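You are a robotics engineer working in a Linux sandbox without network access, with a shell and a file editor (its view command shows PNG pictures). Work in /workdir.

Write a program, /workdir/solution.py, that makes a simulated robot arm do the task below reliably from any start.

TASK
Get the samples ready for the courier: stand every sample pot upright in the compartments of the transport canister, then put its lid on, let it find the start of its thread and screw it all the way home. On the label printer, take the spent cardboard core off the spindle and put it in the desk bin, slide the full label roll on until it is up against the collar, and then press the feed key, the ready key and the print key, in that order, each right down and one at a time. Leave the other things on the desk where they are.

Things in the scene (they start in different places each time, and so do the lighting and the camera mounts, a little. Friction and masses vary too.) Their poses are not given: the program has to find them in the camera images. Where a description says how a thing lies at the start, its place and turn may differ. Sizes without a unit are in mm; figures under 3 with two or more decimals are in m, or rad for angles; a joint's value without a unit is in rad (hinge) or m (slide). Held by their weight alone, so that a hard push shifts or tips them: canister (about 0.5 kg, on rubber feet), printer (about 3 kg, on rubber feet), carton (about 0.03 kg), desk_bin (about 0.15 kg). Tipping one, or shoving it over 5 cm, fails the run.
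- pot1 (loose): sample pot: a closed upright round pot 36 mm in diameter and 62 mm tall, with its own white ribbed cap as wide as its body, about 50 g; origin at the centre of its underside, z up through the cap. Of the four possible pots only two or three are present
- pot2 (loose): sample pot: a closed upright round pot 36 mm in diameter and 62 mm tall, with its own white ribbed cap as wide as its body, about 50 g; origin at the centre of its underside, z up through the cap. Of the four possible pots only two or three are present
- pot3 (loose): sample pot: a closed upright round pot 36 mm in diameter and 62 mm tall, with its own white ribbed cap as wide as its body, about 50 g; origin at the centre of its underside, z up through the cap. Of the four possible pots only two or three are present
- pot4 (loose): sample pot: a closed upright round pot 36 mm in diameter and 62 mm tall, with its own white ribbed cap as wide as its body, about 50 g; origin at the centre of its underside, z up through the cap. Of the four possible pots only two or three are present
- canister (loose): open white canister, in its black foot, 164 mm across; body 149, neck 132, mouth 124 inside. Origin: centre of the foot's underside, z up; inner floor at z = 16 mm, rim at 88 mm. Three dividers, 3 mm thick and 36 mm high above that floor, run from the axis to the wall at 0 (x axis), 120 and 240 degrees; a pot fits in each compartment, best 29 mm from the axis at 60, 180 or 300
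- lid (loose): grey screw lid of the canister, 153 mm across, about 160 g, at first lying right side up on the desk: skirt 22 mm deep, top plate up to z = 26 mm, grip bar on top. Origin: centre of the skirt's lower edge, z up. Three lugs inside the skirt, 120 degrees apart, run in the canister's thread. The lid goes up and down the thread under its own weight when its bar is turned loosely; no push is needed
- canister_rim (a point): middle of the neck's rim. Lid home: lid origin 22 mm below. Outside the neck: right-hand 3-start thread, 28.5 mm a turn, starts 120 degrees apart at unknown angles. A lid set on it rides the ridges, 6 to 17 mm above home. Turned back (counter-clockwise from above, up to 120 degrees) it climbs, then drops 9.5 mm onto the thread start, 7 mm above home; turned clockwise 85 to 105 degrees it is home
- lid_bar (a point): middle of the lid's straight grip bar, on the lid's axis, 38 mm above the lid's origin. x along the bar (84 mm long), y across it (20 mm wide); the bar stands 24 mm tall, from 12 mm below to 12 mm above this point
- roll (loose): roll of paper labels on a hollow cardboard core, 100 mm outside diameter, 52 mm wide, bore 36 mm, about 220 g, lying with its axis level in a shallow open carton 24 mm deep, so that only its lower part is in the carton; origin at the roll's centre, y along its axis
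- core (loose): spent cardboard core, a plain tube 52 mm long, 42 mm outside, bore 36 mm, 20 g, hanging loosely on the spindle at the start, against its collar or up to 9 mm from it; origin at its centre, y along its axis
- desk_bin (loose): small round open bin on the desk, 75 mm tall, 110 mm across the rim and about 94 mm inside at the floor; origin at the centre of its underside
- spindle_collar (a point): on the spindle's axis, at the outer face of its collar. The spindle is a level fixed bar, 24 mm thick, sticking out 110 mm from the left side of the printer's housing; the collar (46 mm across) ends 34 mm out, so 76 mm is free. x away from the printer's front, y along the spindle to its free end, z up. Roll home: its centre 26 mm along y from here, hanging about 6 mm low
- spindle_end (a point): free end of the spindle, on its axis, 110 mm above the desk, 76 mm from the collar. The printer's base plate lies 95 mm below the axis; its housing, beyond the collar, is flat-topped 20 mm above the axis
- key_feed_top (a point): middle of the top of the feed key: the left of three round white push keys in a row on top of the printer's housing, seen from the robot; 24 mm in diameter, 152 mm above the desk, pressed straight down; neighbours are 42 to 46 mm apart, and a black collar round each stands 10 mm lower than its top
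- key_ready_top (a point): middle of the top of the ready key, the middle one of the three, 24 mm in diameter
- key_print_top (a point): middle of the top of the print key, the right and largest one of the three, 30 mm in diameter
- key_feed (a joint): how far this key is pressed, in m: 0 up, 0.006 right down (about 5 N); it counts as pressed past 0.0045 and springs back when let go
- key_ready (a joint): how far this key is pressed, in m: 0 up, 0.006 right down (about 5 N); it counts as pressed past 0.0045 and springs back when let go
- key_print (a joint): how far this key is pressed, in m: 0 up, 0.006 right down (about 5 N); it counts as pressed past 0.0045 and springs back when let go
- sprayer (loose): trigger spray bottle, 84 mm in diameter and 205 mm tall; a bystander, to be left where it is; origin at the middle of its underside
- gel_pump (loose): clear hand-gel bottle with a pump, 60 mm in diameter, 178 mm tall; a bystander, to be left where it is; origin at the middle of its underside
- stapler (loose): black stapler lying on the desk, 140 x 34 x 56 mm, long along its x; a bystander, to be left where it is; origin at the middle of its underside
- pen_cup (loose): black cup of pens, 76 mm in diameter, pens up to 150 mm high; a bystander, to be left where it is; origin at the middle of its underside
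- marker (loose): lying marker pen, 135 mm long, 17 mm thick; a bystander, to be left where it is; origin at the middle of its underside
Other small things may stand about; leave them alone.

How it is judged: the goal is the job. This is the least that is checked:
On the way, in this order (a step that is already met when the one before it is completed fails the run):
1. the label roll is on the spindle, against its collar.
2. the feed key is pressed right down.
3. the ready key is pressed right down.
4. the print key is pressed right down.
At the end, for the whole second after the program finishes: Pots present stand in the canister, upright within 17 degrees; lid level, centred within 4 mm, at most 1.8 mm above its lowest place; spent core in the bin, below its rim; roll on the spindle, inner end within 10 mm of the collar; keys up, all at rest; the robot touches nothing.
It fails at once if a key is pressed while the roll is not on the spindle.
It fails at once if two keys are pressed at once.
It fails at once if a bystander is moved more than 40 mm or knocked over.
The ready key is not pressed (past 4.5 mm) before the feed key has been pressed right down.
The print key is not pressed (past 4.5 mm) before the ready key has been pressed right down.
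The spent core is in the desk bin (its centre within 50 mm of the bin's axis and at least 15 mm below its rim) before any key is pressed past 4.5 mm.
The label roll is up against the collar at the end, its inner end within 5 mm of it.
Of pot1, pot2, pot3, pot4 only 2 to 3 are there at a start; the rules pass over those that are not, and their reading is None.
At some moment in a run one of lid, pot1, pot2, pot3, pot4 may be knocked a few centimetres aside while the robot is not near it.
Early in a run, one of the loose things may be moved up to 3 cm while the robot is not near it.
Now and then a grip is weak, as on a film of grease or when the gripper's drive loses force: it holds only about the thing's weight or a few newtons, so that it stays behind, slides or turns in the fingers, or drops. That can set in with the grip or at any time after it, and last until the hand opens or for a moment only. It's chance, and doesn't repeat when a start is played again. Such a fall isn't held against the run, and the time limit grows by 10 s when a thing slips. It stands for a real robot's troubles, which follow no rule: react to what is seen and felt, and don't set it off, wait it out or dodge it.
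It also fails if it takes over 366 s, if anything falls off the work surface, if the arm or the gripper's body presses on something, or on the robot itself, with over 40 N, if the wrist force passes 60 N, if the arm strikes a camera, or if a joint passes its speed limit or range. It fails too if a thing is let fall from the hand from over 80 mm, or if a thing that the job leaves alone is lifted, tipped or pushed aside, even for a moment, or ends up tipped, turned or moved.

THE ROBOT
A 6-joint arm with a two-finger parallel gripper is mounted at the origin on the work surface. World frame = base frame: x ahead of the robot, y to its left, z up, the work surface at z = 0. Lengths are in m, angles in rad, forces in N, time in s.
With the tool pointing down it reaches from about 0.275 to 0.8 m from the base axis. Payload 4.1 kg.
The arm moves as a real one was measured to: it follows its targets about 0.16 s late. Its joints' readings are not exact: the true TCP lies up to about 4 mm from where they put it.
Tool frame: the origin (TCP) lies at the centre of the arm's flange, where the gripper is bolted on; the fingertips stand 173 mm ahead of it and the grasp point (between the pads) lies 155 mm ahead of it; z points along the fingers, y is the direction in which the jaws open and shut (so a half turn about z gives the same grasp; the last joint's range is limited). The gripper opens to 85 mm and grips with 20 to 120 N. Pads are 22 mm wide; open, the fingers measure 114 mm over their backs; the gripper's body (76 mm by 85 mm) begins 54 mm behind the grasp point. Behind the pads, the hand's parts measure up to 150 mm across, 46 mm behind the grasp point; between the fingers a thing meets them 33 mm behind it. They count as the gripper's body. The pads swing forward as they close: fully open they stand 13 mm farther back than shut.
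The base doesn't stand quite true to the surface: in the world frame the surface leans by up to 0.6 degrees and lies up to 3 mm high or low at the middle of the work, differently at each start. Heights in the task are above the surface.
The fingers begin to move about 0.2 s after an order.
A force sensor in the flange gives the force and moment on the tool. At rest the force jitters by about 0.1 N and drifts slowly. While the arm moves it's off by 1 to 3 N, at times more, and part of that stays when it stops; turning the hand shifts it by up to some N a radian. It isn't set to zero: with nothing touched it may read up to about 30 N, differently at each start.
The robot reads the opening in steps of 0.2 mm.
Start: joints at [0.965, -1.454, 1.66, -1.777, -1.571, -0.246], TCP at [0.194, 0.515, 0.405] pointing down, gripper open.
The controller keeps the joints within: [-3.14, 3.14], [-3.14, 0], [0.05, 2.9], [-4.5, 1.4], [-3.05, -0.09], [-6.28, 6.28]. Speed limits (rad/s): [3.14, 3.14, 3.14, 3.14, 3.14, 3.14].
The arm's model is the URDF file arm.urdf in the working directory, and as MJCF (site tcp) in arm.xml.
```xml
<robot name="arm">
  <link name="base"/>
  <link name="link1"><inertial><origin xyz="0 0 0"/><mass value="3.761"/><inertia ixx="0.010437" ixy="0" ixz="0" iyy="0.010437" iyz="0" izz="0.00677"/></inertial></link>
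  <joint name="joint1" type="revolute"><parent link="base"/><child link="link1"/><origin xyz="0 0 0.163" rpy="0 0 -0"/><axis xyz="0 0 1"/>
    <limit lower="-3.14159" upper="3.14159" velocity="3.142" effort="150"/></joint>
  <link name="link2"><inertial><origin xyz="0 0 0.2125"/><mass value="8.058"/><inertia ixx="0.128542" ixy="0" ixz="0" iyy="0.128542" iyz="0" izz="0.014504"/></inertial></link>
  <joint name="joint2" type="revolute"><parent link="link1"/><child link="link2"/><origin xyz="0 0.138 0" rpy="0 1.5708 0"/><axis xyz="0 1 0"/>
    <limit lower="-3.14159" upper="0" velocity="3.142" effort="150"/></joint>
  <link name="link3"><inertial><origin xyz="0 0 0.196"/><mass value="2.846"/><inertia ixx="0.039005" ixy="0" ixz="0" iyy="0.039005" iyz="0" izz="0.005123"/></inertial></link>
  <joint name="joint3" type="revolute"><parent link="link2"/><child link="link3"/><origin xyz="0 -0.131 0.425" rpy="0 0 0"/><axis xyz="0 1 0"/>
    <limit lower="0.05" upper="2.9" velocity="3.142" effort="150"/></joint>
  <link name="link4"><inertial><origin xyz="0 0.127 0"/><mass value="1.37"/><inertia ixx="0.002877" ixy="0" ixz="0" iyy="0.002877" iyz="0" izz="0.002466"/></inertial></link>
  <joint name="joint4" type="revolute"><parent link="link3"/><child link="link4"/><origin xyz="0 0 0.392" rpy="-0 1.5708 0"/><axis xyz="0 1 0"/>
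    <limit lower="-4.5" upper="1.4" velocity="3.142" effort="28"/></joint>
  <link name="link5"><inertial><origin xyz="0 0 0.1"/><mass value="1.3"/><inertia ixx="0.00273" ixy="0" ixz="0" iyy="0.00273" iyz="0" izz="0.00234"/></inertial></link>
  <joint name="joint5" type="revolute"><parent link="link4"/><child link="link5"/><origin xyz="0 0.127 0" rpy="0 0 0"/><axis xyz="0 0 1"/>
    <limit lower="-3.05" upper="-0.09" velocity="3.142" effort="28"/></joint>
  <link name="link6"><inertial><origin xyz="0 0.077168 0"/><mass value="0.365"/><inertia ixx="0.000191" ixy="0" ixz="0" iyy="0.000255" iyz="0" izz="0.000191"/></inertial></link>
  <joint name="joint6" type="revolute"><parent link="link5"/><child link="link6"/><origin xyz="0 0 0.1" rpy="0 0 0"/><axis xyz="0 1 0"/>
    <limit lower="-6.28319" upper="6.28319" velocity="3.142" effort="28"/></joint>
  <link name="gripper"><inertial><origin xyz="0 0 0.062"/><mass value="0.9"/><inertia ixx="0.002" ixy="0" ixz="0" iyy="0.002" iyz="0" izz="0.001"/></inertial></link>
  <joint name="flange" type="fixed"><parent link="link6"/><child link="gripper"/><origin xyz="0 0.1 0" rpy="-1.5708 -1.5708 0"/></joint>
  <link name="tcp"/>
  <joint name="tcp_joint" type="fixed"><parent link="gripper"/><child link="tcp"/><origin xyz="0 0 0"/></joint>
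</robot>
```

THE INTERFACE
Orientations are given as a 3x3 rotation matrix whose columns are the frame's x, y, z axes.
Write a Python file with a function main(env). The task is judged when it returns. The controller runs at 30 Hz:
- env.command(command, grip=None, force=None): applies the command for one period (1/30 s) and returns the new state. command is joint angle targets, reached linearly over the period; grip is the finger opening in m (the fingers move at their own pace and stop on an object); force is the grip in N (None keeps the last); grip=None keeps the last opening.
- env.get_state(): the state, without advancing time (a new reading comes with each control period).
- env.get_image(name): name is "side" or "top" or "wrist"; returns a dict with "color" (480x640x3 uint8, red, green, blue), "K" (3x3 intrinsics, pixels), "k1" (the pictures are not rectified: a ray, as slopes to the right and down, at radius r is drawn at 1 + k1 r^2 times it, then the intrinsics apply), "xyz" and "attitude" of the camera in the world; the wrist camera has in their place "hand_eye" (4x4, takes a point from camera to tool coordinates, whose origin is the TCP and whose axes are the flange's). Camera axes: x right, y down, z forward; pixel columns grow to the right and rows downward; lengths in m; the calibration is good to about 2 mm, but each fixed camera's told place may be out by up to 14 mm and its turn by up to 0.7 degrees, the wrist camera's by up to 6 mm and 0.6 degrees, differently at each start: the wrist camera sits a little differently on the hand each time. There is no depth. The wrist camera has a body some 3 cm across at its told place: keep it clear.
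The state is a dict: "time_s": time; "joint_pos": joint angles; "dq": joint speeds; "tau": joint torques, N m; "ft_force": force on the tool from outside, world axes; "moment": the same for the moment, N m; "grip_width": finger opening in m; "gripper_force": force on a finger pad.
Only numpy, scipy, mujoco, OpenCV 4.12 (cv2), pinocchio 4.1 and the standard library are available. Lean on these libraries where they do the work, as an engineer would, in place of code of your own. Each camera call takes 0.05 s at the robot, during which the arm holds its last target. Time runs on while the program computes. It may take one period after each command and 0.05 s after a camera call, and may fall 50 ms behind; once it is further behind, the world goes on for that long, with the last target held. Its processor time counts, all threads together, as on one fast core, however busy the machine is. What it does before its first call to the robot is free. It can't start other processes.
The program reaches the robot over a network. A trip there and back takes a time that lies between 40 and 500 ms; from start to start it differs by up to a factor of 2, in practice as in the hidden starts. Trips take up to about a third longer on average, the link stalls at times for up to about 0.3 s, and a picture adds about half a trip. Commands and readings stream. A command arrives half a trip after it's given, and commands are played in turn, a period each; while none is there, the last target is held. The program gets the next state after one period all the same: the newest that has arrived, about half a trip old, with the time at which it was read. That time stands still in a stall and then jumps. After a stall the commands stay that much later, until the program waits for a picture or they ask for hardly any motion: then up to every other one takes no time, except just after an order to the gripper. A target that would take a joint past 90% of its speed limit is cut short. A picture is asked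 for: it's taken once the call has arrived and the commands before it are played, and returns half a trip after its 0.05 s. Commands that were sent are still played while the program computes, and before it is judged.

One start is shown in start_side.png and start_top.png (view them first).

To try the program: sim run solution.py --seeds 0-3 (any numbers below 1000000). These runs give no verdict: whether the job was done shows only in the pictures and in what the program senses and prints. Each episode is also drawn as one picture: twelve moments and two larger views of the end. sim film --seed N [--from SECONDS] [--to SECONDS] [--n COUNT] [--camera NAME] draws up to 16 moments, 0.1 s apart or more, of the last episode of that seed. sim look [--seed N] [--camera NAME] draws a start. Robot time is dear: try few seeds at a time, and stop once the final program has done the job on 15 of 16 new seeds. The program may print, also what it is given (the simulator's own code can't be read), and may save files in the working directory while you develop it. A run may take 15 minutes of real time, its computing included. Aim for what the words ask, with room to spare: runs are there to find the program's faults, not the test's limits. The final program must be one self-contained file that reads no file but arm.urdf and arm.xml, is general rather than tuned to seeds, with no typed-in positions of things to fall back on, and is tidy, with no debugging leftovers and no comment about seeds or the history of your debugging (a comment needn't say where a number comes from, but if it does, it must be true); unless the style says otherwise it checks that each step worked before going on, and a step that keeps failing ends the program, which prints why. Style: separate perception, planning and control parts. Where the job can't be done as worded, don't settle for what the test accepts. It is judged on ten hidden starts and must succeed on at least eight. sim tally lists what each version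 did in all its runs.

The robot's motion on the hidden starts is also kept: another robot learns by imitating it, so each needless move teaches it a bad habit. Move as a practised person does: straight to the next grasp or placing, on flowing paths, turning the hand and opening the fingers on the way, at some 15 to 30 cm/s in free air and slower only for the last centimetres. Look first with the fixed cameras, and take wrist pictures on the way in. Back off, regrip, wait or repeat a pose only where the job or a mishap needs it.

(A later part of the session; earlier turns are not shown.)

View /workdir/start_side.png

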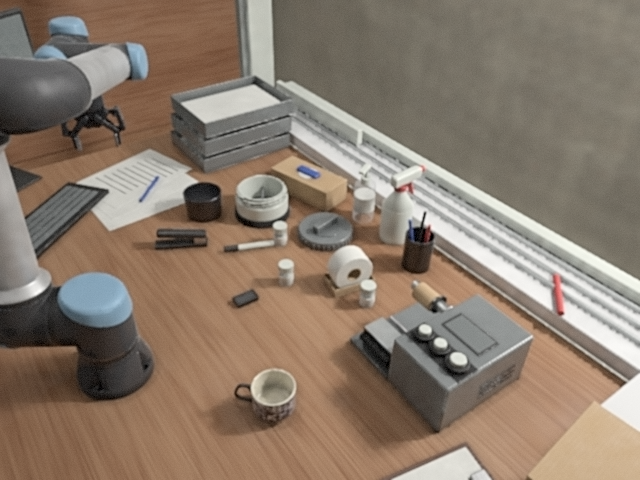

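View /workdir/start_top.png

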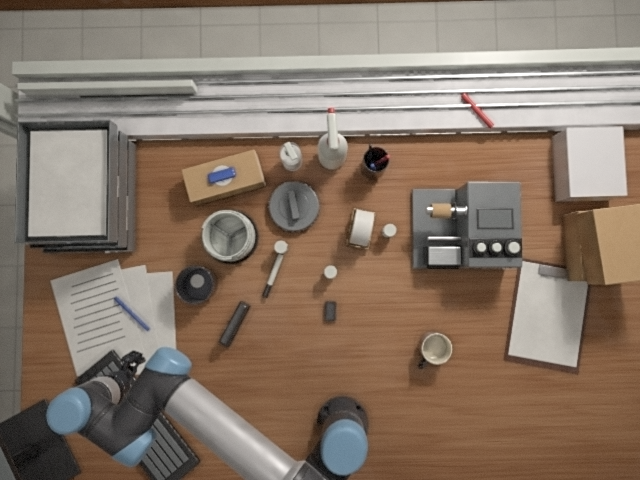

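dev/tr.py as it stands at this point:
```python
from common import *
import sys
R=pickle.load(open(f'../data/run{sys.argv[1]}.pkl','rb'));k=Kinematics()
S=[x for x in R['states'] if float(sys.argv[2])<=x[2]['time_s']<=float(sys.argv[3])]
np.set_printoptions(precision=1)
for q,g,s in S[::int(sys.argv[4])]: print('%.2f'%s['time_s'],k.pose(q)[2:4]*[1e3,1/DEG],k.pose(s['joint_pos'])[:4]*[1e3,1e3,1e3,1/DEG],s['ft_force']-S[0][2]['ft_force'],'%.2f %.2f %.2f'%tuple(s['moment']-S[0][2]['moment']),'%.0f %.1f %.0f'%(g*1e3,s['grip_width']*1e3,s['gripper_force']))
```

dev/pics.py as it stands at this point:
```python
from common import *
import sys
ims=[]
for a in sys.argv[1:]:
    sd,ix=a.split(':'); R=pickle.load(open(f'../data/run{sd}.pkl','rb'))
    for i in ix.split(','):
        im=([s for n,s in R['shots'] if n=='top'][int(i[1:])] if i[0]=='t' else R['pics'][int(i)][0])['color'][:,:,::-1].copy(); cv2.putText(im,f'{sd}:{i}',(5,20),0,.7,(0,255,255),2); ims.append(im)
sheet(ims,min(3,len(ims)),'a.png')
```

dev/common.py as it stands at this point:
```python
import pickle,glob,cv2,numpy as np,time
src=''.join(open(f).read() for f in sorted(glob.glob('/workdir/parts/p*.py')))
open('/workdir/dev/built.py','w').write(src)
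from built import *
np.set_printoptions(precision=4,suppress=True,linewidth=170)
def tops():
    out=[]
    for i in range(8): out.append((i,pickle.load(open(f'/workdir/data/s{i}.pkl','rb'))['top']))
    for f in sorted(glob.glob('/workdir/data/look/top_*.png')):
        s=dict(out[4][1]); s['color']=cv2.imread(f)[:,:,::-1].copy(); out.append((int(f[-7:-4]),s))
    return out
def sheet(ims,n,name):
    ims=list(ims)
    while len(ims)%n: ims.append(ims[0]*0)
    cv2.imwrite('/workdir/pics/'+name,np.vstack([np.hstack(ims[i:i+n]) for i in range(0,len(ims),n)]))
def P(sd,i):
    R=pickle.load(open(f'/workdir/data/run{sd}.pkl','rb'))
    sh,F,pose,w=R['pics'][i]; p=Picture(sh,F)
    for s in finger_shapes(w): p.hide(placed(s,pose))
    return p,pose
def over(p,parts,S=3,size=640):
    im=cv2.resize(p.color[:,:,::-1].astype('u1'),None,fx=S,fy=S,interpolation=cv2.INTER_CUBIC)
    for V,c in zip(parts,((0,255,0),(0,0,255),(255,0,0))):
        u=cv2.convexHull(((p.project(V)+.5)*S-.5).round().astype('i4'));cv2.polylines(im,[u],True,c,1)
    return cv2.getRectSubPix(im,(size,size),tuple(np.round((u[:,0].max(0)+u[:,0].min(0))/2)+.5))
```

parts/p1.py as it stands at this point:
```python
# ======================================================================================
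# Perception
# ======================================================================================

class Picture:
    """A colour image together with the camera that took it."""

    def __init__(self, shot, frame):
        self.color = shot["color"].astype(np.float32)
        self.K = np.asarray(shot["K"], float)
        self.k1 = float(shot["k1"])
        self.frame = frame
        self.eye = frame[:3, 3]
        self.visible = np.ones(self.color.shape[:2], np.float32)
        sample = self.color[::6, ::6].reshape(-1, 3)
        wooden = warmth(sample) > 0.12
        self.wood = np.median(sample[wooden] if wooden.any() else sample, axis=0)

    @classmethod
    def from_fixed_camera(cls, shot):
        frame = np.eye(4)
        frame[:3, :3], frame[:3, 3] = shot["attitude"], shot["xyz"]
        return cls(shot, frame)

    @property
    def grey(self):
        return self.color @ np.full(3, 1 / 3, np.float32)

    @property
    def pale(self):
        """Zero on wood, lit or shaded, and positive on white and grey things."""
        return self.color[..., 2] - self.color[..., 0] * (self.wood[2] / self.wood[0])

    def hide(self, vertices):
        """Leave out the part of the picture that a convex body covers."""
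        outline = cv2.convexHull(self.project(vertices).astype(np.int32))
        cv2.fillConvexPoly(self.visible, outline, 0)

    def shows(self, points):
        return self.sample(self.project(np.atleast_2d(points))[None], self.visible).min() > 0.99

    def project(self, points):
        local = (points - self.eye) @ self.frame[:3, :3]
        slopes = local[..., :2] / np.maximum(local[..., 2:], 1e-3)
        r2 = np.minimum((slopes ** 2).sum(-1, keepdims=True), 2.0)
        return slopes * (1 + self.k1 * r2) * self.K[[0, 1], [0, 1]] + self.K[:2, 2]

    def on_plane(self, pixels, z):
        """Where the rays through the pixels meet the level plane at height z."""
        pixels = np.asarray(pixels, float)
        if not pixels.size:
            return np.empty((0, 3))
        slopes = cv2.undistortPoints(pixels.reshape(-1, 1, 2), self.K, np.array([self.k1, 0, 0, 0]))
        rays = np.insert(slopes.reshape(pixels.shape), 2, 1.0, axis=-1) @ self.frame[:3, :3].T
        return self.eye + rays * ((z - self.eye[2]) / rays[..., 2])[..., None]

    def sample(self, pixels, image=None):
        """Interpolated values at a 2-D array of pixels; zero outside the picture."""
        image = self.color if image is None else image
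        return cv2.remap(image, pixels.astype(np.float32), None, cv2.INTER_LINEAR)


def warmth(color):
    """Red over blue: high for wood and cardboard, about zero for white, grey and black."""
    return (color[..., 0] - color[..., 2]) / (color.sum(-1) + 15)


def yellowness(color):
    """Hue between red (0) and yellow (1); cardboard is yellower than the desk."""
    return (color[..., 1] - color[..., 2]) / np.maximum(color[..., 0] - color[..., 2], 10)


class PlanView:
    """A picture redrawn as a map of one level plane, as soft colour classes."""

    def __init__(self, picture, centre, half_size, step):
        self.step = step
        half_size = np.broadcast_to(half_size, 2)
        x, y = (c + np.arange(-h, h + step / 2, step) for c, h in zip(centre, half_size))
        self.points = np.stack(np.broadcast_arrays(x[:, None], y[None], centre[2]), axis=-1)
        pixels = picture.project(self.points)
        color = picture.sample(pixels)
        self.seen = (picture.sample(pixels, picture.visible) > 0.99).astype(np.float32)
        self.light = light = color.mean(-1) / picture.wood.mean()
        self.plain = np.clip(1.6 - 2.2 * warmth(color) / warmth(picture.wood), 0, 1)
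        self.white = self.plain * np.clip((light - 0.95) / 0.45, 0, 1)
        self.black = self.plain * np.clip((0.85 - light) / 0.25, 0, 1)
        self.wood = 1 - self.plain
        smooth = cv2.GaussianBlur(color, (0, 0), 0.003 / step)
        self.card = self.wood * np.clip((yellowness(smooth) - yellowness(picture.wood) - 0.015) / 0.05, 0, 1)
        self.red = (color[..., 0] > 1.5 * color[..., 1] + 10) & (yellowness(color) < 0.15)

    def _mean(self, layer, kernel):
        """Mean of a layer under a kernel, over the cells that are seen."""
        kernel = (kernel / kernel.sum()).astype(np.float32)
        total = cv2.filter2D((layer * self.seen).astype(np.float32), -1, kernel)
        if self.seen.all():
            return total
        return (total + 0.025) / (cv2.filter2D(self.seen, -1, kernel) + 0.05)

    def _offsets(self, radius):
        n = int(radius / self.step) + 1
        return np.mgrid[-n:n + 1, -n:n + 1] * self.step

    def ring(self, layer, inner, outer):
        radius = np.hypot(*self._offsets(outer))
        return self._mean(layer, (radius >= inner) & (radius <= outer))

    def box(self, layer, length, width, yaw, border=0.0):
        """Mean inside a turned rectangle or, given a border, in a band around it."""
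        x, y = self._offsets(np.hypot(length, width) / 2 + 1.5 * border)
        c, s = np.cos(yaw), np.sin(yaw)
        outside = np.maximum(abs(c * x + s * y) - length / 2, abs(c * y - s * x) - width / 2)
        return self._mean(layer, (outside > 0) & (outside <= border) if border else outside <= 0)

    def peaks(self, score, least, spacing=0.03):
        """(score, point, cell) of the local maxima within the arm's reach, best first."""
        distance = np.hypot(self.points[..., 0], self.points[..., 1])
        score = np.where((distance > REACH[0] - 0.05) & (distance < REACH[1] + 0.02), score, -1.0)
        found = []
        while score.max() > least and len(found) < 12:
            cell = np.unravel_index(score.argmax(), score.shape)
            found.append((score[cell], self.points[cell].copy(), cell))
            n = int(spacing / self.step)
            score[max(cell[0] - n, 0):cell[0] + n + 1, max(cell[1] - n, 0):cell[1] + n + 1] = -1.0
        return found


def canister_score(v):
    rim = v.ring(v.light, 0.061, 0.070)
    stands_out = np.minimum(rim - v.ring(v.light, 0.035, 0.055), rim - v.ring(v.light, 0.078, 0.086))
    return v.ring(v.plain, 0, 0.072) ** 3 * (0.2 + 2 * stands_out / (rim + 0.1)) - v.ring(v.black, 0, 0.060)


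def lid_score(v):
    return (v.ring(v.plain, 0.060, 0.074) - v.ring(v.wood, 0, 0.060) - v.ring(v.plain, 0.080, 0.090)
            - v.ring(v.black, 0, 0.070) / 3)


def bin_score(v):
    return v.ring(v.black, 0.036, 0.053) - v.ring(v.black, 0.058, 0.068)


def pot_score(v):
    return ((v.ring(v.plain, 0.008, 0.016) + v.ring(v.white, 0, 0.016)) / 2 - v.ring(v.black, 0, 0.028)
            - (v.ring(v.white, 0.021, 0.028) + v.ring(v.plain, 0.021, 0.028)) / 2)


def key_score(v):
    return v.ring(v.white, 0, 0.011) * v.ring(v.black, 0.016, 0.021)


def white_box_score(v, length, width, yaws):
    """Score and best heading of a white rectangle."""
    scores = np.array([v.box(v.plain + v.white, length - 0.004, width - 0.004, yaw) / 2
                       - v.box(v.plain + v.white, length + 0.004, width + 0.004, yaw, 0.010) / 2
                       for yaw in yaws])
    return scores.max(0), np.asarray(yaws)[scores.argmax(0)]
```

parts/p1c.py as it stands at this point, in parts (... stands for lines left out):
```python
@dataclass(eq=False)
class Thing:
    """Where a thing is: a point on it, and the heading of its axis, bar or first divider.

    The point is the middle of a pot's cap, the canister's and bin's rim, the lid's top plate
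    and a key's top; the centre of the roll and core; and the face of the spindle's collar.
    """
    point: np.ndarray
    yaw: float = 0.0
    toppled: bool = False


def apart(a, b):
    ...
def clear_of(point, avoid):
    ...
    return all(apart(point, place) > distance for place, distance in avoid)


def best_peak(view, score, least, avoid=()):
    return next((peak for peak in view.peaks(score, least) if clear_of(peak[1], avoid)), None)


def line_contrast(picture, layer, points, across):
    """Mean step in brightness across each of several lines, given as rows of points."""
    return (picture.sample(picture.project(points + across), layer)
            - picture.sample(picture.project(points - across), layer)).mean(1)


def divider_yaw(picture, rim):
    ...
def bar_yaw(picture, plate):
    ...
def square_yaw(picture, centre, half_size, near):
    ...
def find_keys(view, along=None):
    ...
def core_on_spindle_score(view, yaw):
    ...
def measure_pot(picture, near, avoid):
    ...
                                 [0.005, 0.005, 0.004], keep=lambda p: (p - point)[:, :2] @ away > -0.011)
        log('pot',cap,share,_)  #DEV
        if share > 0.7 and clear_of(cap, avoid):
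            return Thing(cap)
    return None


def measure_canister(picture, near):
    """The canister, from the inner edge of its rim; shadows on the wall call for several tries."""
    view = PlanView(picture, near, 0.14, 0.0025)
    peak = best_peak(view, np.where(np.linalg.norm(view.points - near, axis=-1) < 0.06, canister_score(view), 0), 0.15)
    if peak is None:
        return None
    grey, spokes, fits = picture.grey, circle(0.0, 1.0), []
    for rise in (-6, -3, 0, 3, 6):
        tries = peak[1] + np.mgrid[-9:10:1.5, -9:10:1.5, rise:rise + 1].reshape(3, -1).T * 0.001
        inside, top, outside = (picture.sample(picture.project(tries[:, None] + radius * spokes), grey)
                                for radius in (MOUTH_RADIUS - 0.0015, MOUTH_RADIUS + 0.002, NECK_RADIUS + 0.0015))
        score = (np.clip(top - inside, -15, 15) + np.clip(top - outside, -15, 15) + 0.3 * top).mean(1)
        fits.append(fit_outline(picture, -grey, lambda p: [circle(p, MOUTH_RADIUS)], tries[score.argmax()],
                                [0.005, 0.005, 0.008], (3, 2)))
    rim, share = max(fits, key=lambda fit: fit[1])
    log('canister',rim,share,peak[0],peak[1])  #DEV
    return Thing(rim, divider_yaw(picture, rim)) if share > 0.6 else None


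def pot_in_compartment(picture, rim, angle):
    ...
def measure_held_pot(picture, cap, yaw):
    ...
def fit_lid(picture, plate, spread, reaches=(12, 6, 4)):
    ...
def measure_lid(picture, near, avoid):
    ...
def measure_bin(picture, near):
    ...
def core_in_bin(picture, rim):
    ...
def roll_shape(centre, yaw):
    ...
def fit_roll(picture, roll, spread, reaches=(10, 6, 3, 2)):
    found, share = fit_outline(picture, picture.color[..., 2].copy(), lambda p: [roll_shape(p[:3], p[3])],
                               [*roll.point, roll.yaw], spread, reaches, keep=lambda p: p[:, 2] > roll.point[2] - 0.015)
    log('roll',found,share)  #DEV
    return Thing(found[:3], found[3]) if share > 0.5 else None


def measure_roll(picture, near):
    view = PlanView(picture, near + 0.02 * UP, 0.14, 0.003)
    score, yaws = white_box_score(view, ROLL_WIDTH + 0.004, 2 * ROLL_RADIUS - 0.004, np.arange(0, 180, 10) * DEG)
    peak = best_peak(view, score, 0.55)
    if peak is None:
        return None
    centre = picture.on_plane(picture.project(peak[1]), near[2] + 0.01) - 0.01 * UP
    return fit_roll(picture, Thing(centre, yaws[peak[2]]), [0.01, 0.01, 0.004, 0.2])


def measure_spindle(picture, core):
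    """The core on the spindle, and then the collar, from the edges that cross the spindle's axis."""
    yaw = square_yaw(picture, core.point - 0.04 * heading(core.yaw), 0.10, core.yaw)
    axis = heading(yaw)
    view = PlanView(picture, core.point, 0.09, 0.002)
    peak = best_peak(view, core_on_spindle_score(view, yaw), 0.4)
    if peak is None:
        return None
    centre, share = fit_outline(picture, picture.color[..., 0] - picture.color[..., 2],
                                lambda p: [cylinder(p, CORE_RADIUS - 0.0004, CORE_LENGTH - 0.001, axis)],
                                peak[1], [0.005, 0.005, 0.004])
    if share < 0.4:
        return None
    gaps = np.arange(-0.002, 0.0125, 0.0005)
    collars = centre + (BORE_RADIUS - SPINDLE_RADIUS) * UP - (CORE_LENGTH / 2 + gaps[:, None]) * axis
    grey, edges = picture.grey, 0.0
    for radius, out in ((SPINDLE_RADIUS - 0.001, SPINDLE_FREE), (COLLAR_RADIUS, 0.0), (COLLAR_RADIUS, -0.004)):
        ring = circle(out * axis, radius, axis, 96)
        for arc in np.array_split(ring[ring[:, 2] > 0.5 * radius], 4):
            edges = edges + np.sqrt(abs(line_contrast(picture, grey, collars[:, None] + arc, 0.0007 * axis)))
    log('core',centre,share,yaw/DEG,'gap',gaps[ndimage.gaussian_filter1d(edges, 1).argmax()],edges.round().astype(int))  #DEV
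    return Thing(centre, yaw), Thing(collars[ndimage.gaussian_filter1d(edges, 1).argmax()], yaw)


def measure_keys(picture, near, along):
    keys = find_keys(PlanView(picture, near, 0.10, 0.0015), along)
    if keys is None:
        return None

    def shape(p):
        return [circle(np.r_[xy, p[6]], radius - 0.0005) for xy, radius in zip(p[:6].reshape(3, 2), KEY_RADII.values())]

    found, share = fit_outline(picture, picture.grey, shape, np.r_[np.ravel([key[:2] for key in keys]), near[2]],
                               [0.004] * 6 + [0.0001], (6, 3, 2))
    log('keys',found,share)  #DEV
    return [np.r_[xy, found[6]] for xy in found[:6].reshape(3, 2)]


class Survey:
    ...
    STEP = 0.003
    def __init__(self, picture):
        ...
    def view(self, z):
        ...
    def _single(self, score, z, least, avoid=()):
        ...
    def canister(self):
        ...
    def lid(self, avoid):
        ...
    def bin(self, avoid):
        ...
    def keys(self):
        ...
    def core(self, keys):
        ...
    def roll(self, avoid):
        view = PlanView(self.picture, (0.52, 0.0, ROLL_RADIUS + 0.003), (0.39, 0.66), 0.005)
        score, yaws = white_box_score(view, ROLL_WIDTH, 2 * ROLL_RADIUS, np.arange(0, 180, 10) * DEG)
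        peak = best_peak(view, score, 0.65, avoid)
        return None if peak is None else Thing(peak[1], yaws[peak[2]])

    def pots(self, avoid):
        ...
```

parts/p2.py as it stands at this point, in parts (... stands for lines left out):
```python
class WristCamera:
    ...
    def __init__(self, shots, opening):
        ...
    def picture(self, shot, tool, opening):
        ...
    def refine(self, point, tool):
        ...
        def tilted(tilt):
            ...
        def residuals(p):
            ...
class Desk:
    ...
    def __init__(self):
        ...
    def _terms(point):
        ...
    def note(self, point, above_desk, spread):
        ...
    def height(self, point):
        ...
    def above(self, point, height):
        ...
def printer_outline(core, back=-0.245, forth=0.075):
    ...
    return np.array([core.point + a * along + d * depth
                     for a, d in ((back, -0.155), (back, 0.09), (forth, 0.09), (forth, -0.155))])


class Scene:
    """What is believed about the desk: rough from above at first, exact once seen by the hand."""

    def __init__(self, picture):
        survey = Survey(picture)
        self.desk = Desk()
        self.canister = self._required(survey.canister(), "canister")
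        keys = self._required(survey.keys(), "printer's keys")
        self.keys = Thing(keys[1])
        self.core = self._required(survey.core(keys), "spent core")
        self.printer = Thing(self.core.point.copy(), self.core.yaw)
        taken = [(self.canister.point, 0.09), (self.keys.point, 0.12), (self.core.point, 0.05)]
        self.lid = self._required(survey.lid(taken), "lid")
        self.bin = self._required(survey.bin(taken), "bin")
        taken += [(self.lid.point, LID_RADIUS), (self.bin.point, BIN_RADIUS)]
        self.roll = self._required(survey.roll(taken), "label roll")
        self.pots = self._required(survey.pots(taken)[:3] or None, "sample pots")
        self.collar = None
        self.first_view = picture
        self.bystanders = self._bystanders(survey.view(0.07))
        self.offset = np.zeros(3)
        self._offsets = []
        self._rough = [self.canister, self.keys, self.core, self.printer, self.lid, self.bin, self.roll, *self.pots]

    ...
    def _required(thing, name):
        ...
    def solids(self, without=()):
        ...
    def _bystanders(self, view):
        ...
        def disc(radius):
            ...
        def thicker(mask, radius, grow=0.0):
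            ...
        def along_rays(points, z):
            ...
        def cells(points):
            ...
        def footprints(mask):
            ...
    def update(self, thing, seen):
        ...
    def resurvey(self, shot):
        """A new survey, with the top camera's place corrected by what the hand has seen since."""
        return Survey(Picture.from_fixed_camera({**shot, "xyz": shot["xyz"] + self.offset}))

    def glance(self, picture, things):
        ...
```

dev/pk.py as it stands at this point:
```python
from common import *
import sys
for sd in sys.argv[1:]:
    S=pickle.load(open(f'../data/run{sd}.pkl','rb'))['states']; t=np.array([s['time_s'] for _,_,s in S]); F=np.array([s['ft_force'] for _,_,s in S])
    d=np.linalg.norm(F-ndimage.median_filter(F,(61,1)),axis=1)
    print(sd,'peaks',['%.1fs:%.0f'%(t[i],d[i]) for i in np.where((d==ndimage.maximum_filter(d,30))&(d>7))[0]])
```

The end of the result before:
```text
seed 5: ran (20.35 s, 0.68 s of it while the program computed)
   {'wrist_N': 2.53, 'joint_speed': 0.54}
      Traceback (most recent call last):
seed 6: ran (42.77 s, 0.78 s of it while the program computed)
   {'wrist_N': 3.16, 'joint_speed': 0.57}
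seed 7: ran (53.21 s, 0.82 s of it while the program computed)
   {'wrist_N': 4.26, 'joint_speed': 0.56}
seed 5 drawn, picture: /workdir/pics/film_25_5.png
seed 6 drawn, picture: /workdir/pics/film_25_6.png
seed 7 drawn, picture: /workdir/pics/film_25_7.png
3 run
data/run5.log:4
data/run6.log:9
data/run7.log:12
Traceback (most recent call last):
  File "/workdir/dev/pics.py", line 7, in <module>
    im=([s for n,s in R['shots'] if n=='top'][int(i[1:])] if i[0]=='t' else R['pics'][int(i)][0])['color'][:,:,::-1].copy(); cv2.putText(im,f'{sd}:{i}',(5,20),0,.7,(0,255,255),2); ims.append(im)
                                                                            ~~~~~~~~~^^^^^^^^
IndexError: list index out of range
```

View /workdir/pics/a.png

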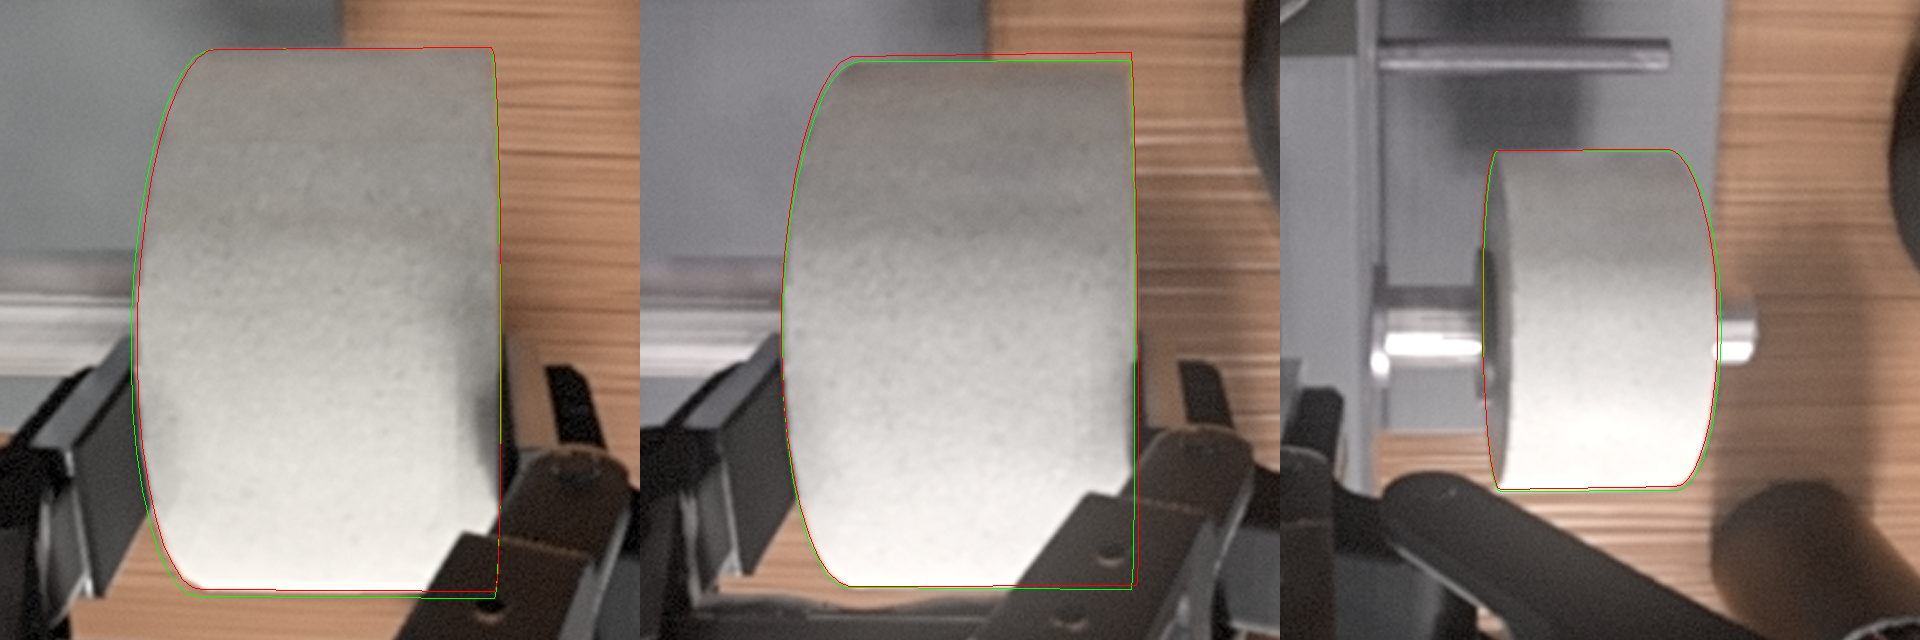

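```bash
cd /workdir/dev; tail -3 ../data/run5.log; python tr.py 5 17 20 6; python pics.py 5:1 6:1,4,7,8,t1 7:1,4,7,10,11,t1
```

View /workdir/pics/a.png

```text
    raise Slipped
program.Slipped

17.03 [59.  85.3] [677.8 -91.8  85.5  85.3] [0. 0. 0.] 0.00 0.00 0.00 0 54.1 0
17.23 [59.  85.3] [677.7 -91.7  65.9  85.3] [ 0.6 -0.   0.2] 0.02 -0.02 -0.01 0 54.1 0
17.43 [59.  85.3] [677.7 -91.7  59.6  85.3] [-0.2 -0.1  0.8] -0.00 0.04 -0.01 0 54.1 0
17.63 [59.  85.3] [677.9 -91.8  59.1  85.3] [-0.1 -0.7  1.9] -0.06 -0.05 -0.01 0 35.2 25
17.83 [59.4 85.3] [677.9 -91.8  59.2  85.3] [-0.1 -0.2  1.7] -0.01 -0.01 -0.01 0 35.2 25
18.02 [77.6 85.3] [677.8 -91.7  59.   85.3] [ 0.4 -0.3  0.7] 0.00 -0.08 -0.01 0 35.9 2
18.23 [127.1  85.3] [677.7 -91.7  59.6  85.3] [-0.3 -0.4 -0.1] -0.01 -0.03 0.00 0 35.9 2
18.43 [170.7  85.3] [677.6 -91.7  74.8  85.3] [ 0.7  0.1 -0.8] 0.02 -0.01 -0.01 0 35.7 2
18.63 [179.9  85.3] [677.9 -91.9 118.2  85.3] [-0.6 -0.3 -0.3] -0.00 -0.04 -0.01 0 8.5 0
```

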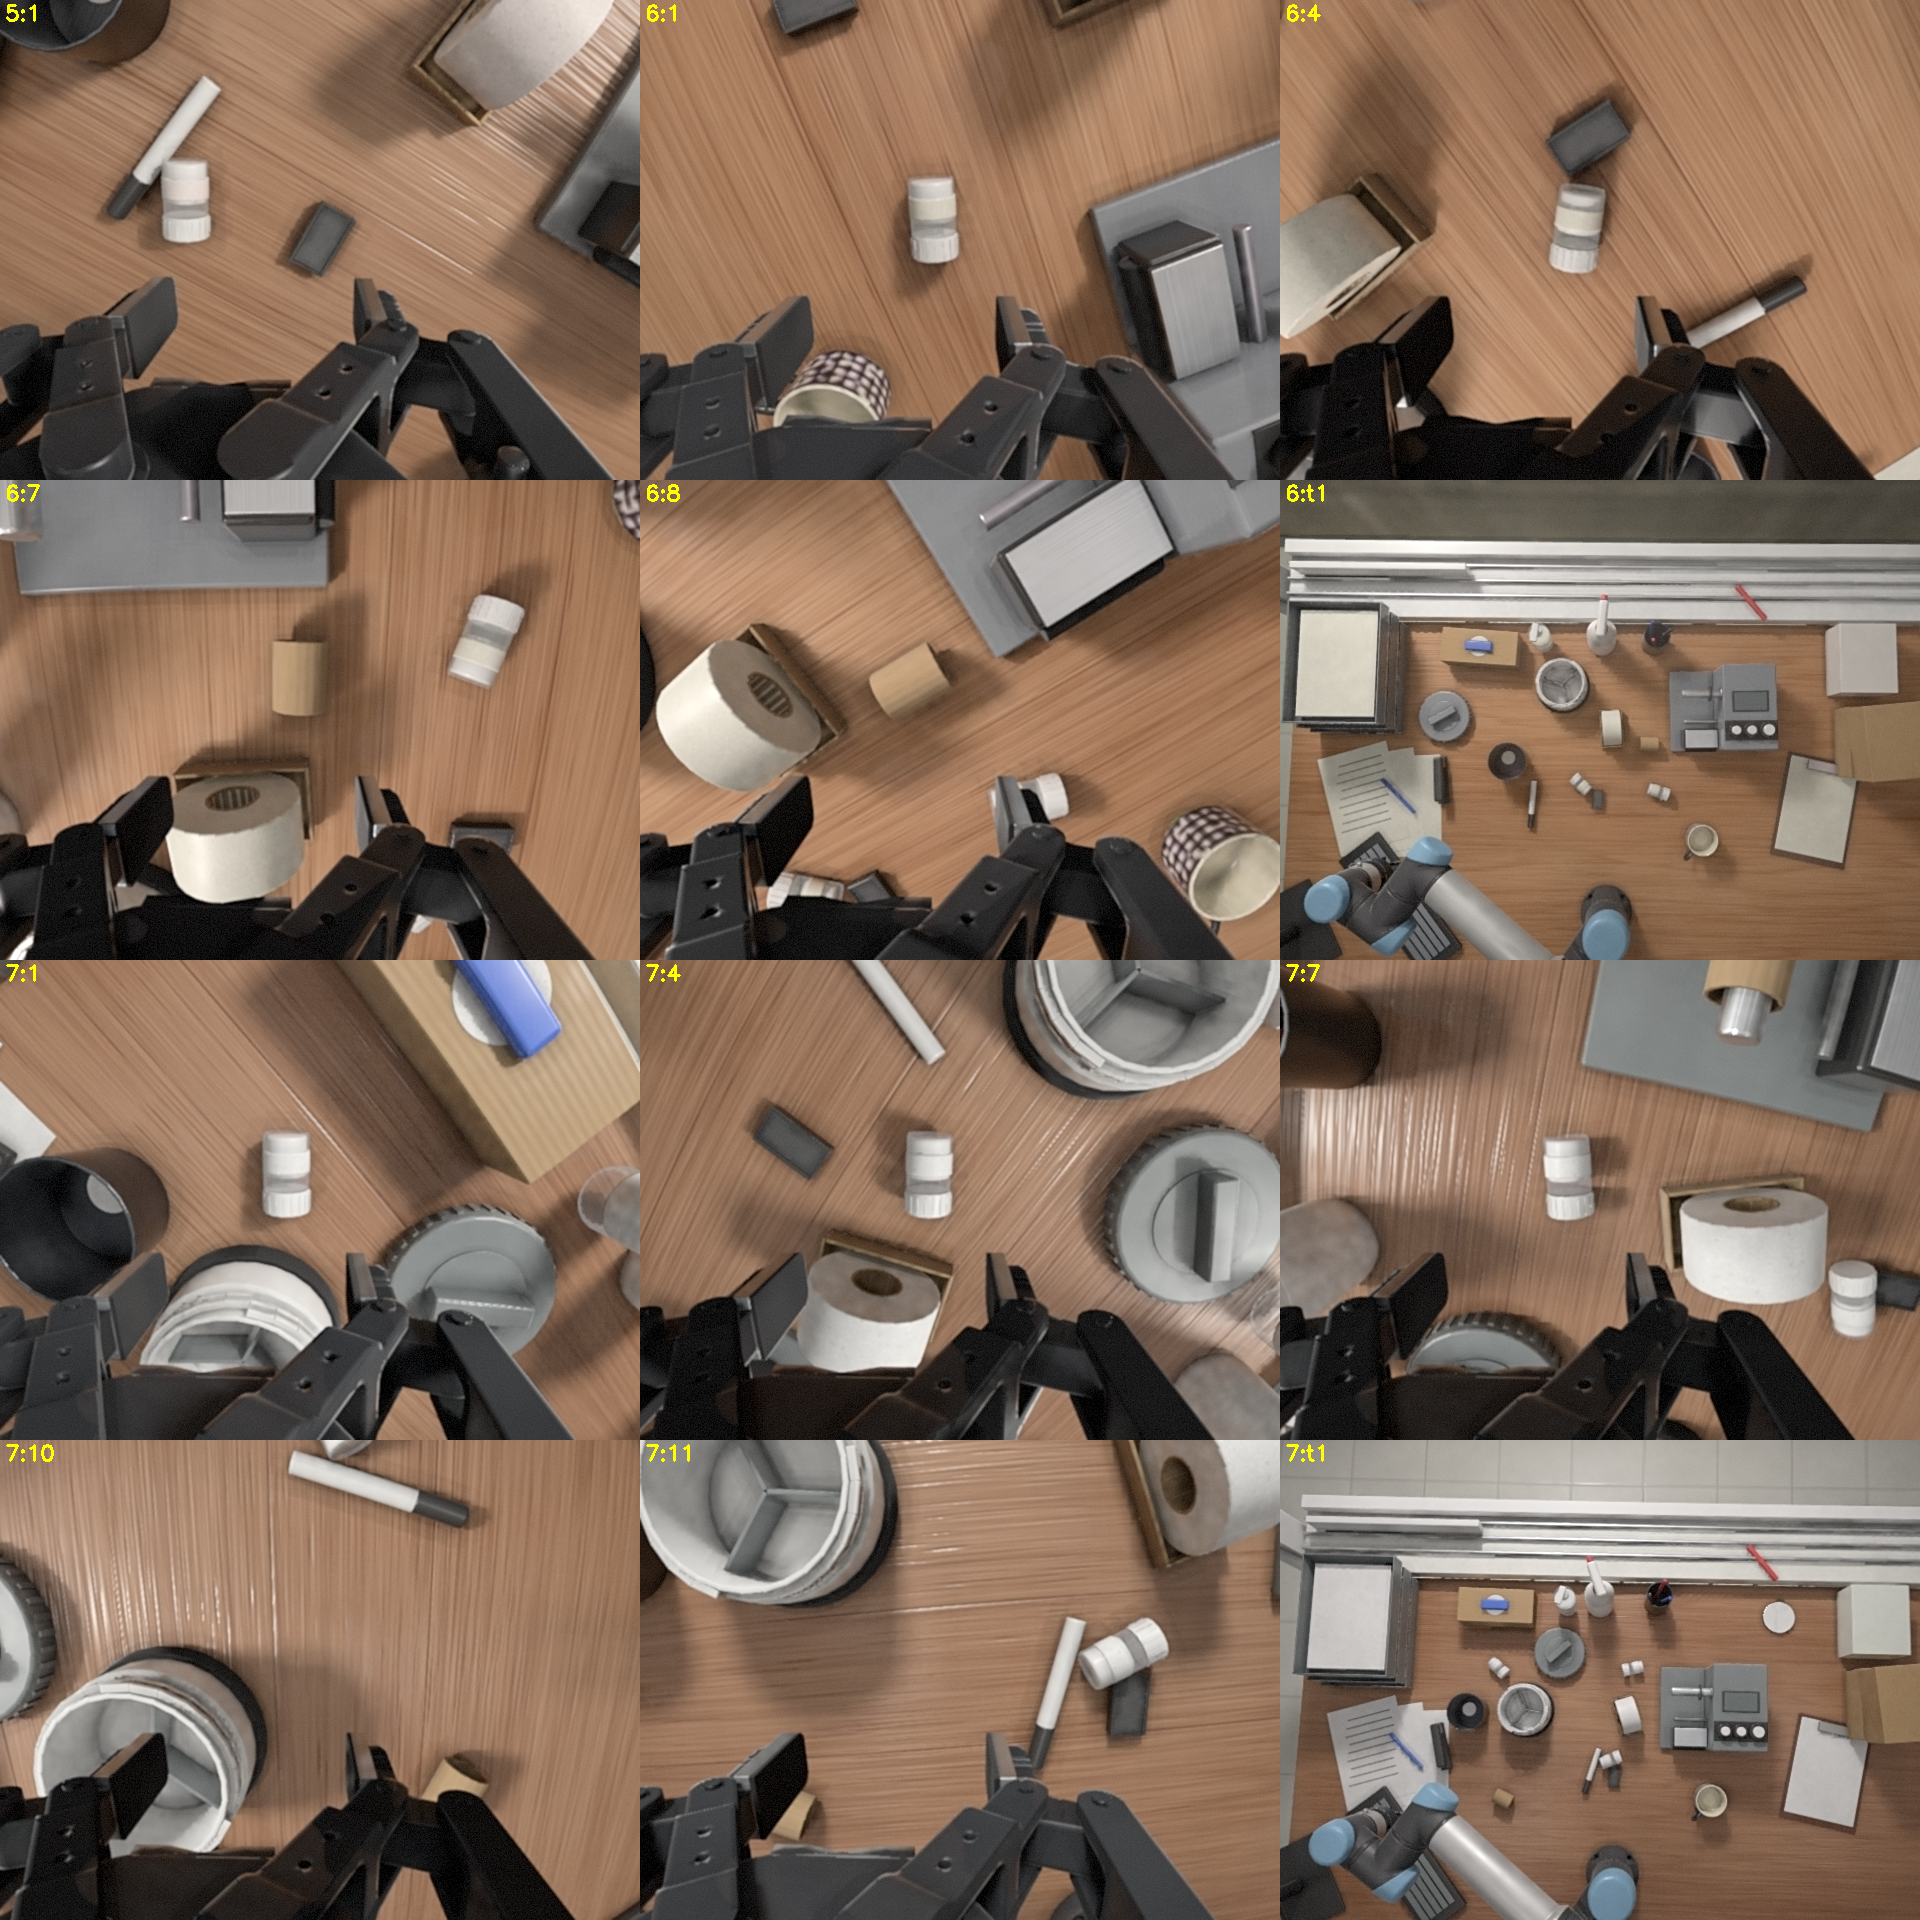

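```bash
cd /workdir; python - <<'E'
s=open('parts/p1.py').read()
s=s[:s.index("def white_box_score")]+'''def rectangle_score(v, layer, length, width):
    """How well a rectangle stands out in a layer at each cell, and its best heading there."""
    yaws = np.arange(0, 180, 10) * DEG
    scores = np.array([v.box(layer, length - 0.004, width - 0.004, yaw)
                       - v.box(layer, length + 0.004, width + 0.004, yaw, 0.010) for yaw in yaws])
    return scores.max(0), yaws[scores.argmax(0)]


'''
s=s.replace("        self.wood = 1 - self.plain\n","        self.paper = (self.plain + self.white - self.black) / 2\n        self.wood = 1 - self.plain\n")
open('parts/p1.py','w').write(s)

s=open('parts/p1c.py').read()
s=s.replace('''def line_contrast(''','''def find_rectangle(view, layer, length, width, least, avoid=()):
    score, yaws = rectangle_score(view, layer, length, width)
    peak = best_peak(view, score * view.seen, least, avoid)
    log('rect',length,None if peak is None else peak[:2],score.max())  #DEV
    return None if peak is None else Thing(peak[1], yaws[peak[2]])


def line_contrast(''')
a=s.index("def measure_roll"); b=s.index("def measure_spindle")
s=s[:a]+'''def measure_roll(picture, near):
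    """A roll that stands on its rim, with its axis level."""
    view = PlanView(picture, near + 0.02 * UP, 0.14, 0.003)
    roll = find_rectangle(view, view.paper, ROLL_WIDTH + 0.004, 2 * ROLL_RADIUS - 0.004, 0.5)
    if roll is None:
        return None
    roll.point = picture.on_plane(picture.project(roll.point), near[2] + 0.01) - 0.01 * UP
    return fit_roll(picture, roll, [0.01, 0.01, 0.004, 0.2])


'''+s[b:]
a=s.index("def measure_spindle"); b=s.index("def measure_keys")
s=s[:a]+'''def core_shape(centre, yaw):
    return cylinder(centre, CORE_RADIUS - 0.0004, CORE_LENGTH - 0.001, heading(yaw))


def measure_hanging_core(picture, near, yaw):
    view = PlanView(picture, near, 0.09, 0.002)
    peak = best_peak(view, core_on_spindle_score(view, yaw), 0.3)
    if peak is None:
        return None
    centre, share = fit_outline(picture, picture.color[..., 0] - picture.color[..., 2],
                                lambda p: [core_shape(p, yaw)], peak[1], [0.005, 0.005, 0.004])
    log('core',centre,share,yaw/DEG)  #DEV
    return Thing(centre, yaw) if share > 0.4 and abs(centre[2] - near[2]) < 0.015 else None


def measure_collar(picture, core):
    """The collar, from the edges that cross the spindle: the collar's two faces and the free end."""
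    axis, gaps = heading(core.yaw), np.arange(-0.001, 0.0125, 0.0005)
    collars = core.point + (BORE_RADIUS - SPINDLE_RADIUS) * UP - (CORE_LENGTH / 2 + gaps[:, None]) * axis
    grey, edges = picture.grey, 0.0
    for radius, out in ((SPINDLE_RADIUS - 0.001, SPINDLE_FREE), (COLLAR_RADIUS, 0.0), (COLLAR_RADIUS, -0.004)):
        ring = circle(out * axis, radius, axis, 96)
        for arc in np.array_split(ring[ring[:, 2] > 0.5 * radius], 4):
            edges = edges + np.sqrt(abs(line_contrast(picture, grey, collars[:, None] + arc, 0.0007 * axis)))
    return Thing(collars[ndimage.gaussian_filter1d(edges, 1).argmax()], core.yaw)


def measure_fallen_core(picture, near, avoid):
    view = PlanView(picture, near, 0.14, 0.002)
    core = find_rectangle(view, view.card, CORE_LENGTH, 2 * CORE_RADIUS, 0.3, avoid)
    if core is None:
        return None
    hue = 200 * yellowness(cv2.GaussianBlur(picture.color, (0, 0), 1.2)) * (warmth(picture.color) > 0.08)
    fits = [fit_outline(picture, hue, lambda p: [core_shape(p[:3], p[3])], [*core.point, core.yaw + turn],
                        [0.004, 0.004, 0.008, 0.15], (8, 5, 4)) for turn in (0.0, np.pi / 2)]
    log('fallen core',*fits)  #DEV
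    found, share = max(fits, key=lambda fit: fit[1])
    return Thing(found[:3], found[3], toppled=True) if share > 0.4 else None


'''+s[b:]
s=s.replace('''def measure_canister(''','''def lying_pot_shape(centre, yaw):
    return cylinder(centre, POT_RADIUS - 0.0005, POT_HEIGHT, heading(yaw))


def measure_lying_pot(picture, near, avoid):
    """A pot on its side, heading towards its cap: the end with the clear band next to it."""
    view = PlanView(picture, near, 0.14, 0.002)
    pot = find_rectangle(view, view.paper, POT_HEIGHT, 2 * POT_RADIUS, 0.55, avoid)
    if pot is None:
        return None
    found, share = fit_outline(picture, picture.pale, lambda p: [lying_pot_shape(p[:3], p[3])],
                               [*pot.point, pot.yaw], [0.004, 0.004, 0.004, 0.2], (8, 5, 3))
    bands = [found[:3] + POT_RADIUS * UP + end * np.linspace(0.005, 0.012, 8)[:, None] * heading(found[3])
             for end in (1, -1)]
    ahead, behind = picture.sample(picture.project(np.array(bands)), picture.grey).mean(1)
    log('lying pot',found,share,ahead,behind)  #DEV
    return Thing(found[:3], found[3] + np.pi * (ahead > behind), toppled=True) if share > 0.55 else None


def measure_canister(''')
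a=s.index("        score, yaws = white_box_score"); b=s.index("    def pots(")
s=s[:a]+'''        return find_rectangle(view, view.paper, ROLL_WIDTH, 2 * ROLL_RADIUS, 0.65, avoid)

    def lying_pot(self, avoid):
        view = self.view(POT_RADIUS)
        return self._fallen(view, view.paper, POT_HEIGHT, 2 * POT_RADIUS, 0.5, avoid)

    def fallen_core(self, avoid):
        view = self.view(CORE_RADIUS)
        return self._fallen(view, view.card, CORE_LENGTH, 2 * CORE_RADIUS, 0.15, avoid)

    def _fallen(self, view, layer, length, width, least, avoid):
        """A thing that lies where the first picture showed something else."""
        now, before = (cv2.GaussianBlur(p.color / p.wood, (0, 0), 1.0) for p in (self.picture, self.first))
        change = np.float32(np.linalg.norm(now - before, axis=-1))
        changed = np.clip(self.picture.sample(self.picture.project(view.points), change) / 0.06 - 1, 0, 1)
        thing = find_rectangle(view, layer * changed, length, width, least, avoid)
        return None if thing is None else Thing(thing.point, thing.yaw, toppled=True)

'''+s[b:]
s=s.replace("    def __init__(self, picture):\n        self.picture = picture","    def __init__(self, picture, first=None):\n        self.picture, self.first = picture, first")
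s=s.replace("    and a key's top; the centre of the roll and core; and the face of the spindle's collar.","    and a key's top; the centre of the roll, the core and a toppled pot; and the face of the\n    spindle's collar.")
open('parts/p1c.py','w').write(s)
s=open('parts/p2.py').read()
s=s.replace('self.offset}))','self.offset}), self.first_view)')
open('parts/p2.py','w').write(s)
E
cd dev; cat > t12.py <<'E'
from common import *
for sd,i in ((5,1),(5,2),(6,1),(6,2),(6,4),(7,1),(7,4),(7,7)):
    p,pose=P(sd,i); print(sd,i,measure_pot(p,np.r_[pose[:2],.064],[]) is None); r=measure_lying_pot(p,np.r_[pose[:2],.02],[]); print('   ->',r and wrap(r.yaw-pose[3])/DEG)
for sd,i in ((6,7),(6,8),(7,10),(7,1),(7,7),(5,1)):
    p,pose=P(sd,i); print(sd,i,measure_fallen_core(p,np.r_[pose[:2],.023],[]))
for sd in (6,7):
    R=pickle.load(open(f'../data/run{sd}.pkl','rb')); T=[s for n,s in R['shots'] if n=='top']; S=Scene(Picture.from_fixed_camera(T[0])).resurvey(T[1]); S.lying_pot([]);S.fallen_core([]); print(len(S.pots([])),S.dbg)
import built; built.log=lambda *a:0
o=[]
for i,s in tops():
    p=Picture.from_fixed_camera(s); sc=Scene(p); o.append('%.2f'%PlanView(p,sc.core.point,.015,.003).card.mean())
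print(*o)
E
python t12.py
```

```text
pot [0.307  0.119  0.0635] 0.4364 (np.int64(36), np.int64(82))
pot [0.3761 0.1526 0.0637] 0.2881 (np.int64(72), np.int64(100))
5 1 True
rect 0.062 (np.float32(0.7793011), array([0.3019, 0.1333, 0.02  ])) 0.7793
lying pot [0.3042 0.1358 0.0195 0.4792] 0.6667 205.3086 161.4711
   -> 178.07137967286002
pot [0.3278 0.1365 0.0633] 0.4909 (np.int64(27), np.int64(100))
5 2 True
rect 0.062 (np.float32(0.76335716), array([0.3028, 0.1329, 0.02  ])) 0.7634
lying pot [0.3055 0.1362 0.0189 0.4609] 0.8485 209.9781 160.2933
   -> 91.076539999139
pot [ 0.35   -0.1647  0.0637] 0.2593 (np.int64(51), np.int64(45))
pot [ 0.3644 -0.134   0.0633] 0.5556 (np.int64(56), np.int64(61))
6 1 True
rect 0.062 (np.float32(0.8566827), array([ 0.3514, -0.1561,  0.02  ])) 0.8567
lying pot [ 0.3517 -0.1542  0.0195  1.2646] 0.768 196.2154 165.3162
   -> -176.92599771530416
pot [ 0.353  -0.1343  0.0636] 0.3036 (np.int64(34), np.int64(54))
pot [ 0.344  -0.1645  0.0638] 0.3019 (np.int64(30), np.int64(38))
6 2 True
rect 0.062 (np.float32(0.8432856), array([ 0.3553, -0.1565,  0.02  ])) 0.8433
lying pot [ 0.354  -0.1533  0.0208  1.2602] 0.752 200.1803 163.3736
   -> 96.87662599810253
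pot [0.3571 0.065  0.0635] 0.4912 (np.int64(42), np.int64(45))
6 4 True
rect 0.062 (np.float32(0.8056582), array([0.3791, 0.0827, 0.02  ])) 0.8057
lying pot [0.3744 0.0787 0.0239 0.8142] 0.9134 141.2746 200.6933
   -> 171.31899967176045
pot [0.6039 0.367  0.0632] 0.566 (np.int64(60), np.int64(59))
7 1 True
rect 0.062 (np.float32(0.88258624), array([0.5845, 0.3512, 0.02  ])) 0.8826
lying pot [0.583  0.3538 0.0164 0.8424] 0.7258 223.9592 178.2826
   -> 178.88247714782207
pot [0.4263 0.0935 0.0634] 0.5849 (np.int64(45), np.int64(62))
pot [ 0.4878 -0.0361  0.0645] 0.2245 (np.int64(76), np.int64(0))
7 4 True
rect 0.062 (np.float32(0.86776716), array([0.4353, 0.0695, 0.02  ])) 0.8678
lying pot [0.4333 0.0723 0.0207 2.1388] 0.9286 215.1108 144.1463
   -> 177.21477000503933
pot [ 0.5942 -0.0684  0.063 ] 0.3019 (np.int64(51), np.int64(38))
pot [ 0.4941 -0.0425  0.0642] 0.0 (np.int64(0), np.int64(49))
pot [ 0.5803 -0.1409  0.0639] 0.1912 (np.int64(44), np.int64(0))
7 7 True
rect 0.062 (np.float32(0.89751637), array([ 0.5941, -0.0426,  0.02  ])) 0.8975
lying pot [ 0.5934 -0.0417  0.023   1.7947] 0.6429 198.0776 213.7319
   -> -178.44337843570727
rect 0.052 (np.float32(0.8665098), array([ 0.4938, -0.12  ,  0.023 ])) 0.8665
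fallen core (array([ 0.4934, -0.1225,  0.0245,  1.5351]), np.float64(0.9435483870967742)) (array([ 0.4945, -0.1204,  0.0226,  2.7026]), np.float64(0.14754098360655737))
6 7 Thing(point=array([ 0.4934, -0.1225,  0.0245]), yaw=np.float64(1.5350767428529113), toppled=True)
rect 0.052 (np.float32(0.845611), array([ 0.4861, -0.1101,  0.023 ])) 0.8456
fallen core (array([ 0.4874, -0.1129,  0.025 ,  2.0294]), np.float64(0.9833333333333333)) (array([ 0.4792, -0.1077,  0.0296,  3.6157]), np.float64(0.38333333333333336))
6 8 Thing(point=array([ 0.4874, -0.1129,  0.025 ]), yaw=np.float64(2.0293618545863), toppled=True)
rect 0.052 None 0.5771
7 10 None
rect 0.052 (np.float32(0.50829834), array([0.7185, 0.2732, 0.023 ])) 0.5083
fallen core (array([0.7189, 0.2726, 0.0244, 1.1092]), 0.0) (array([0.7182, 0.273 , 0.0232, 2.535 ]), 0.0)
7 1 None
rect 0.052 (np.float32(0.4158743), array([ 0.5001, -0.0346,  0.023 ])) 0.6149
fallen core (array([ 0.495 , -0.031 ,  0.0296,  1.8855]), np.float64(0.4528301886792453)) (array([ 0.4991, -0.0368,  0.0231,  3.4642]), np.float64(0.22033898305084745))
7 7 Thing(point=array([ 0.495 , -0.031 ,  0.0296]), yaw=np.float64(1.8854581805451829), toppled=True)
rect 0.052 (np.float32(0.41365346), array([ 0.4719, -0.0107,  0.023 ])) 0.4622
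fallen core (array([ 0.4744, -0.0091,  0.0236,  2.12  ]), np.float64(0.07407407407407407)) (array([ 0.474 , -0.0093,  0.0251,  3.6056]), np.float64(0.07575757575757576))
5 1 None
rect 0.052 (np.float32(0.87354773), array([ 0.535, -0.015,  0.053])) 0.8735
rect 0.062 (np.float32(0.90789586), array([0.367, 0.072, 0.018])) 0.9079
rect 0.052 (np.float32(0.8060402), array([ 0.49 , -0.132,  0.021])) 0.806
3  0.81/1.00 0.78/1.00 0.65/0.79
rect 0.052 (np.float32(0.93391955), array([ 0.455, -0.04 ,  0.053])) 0.9339
rect 0.062 (np.float32(0.95780325), array([ 0.595, -0.048,  0.018])) 0.9578
rect 0.052 (np.float32(0.8501915), array([0.199, 0.318, 0.021])) 0.8502
2  0.73/0.92 0.73/0.90 0.63/0.75 0.59/0.65
0.94 0.99 0.97 0.98 0.98 1.00 0.97 0.99 0.99 0.99 0.96 0.99 0.97 0.99 0.98 0.91 1.00 1.00 1.00 0.94 0.96 1.00 1.00 0.98 0.26 0.97 0.98 0.89 0.99 0.98 0.45 0.98 1.00 0.94 0.38 1.00 0.70 0.95 0.97 0.95 1.00 0.96 0.98 0.94
```

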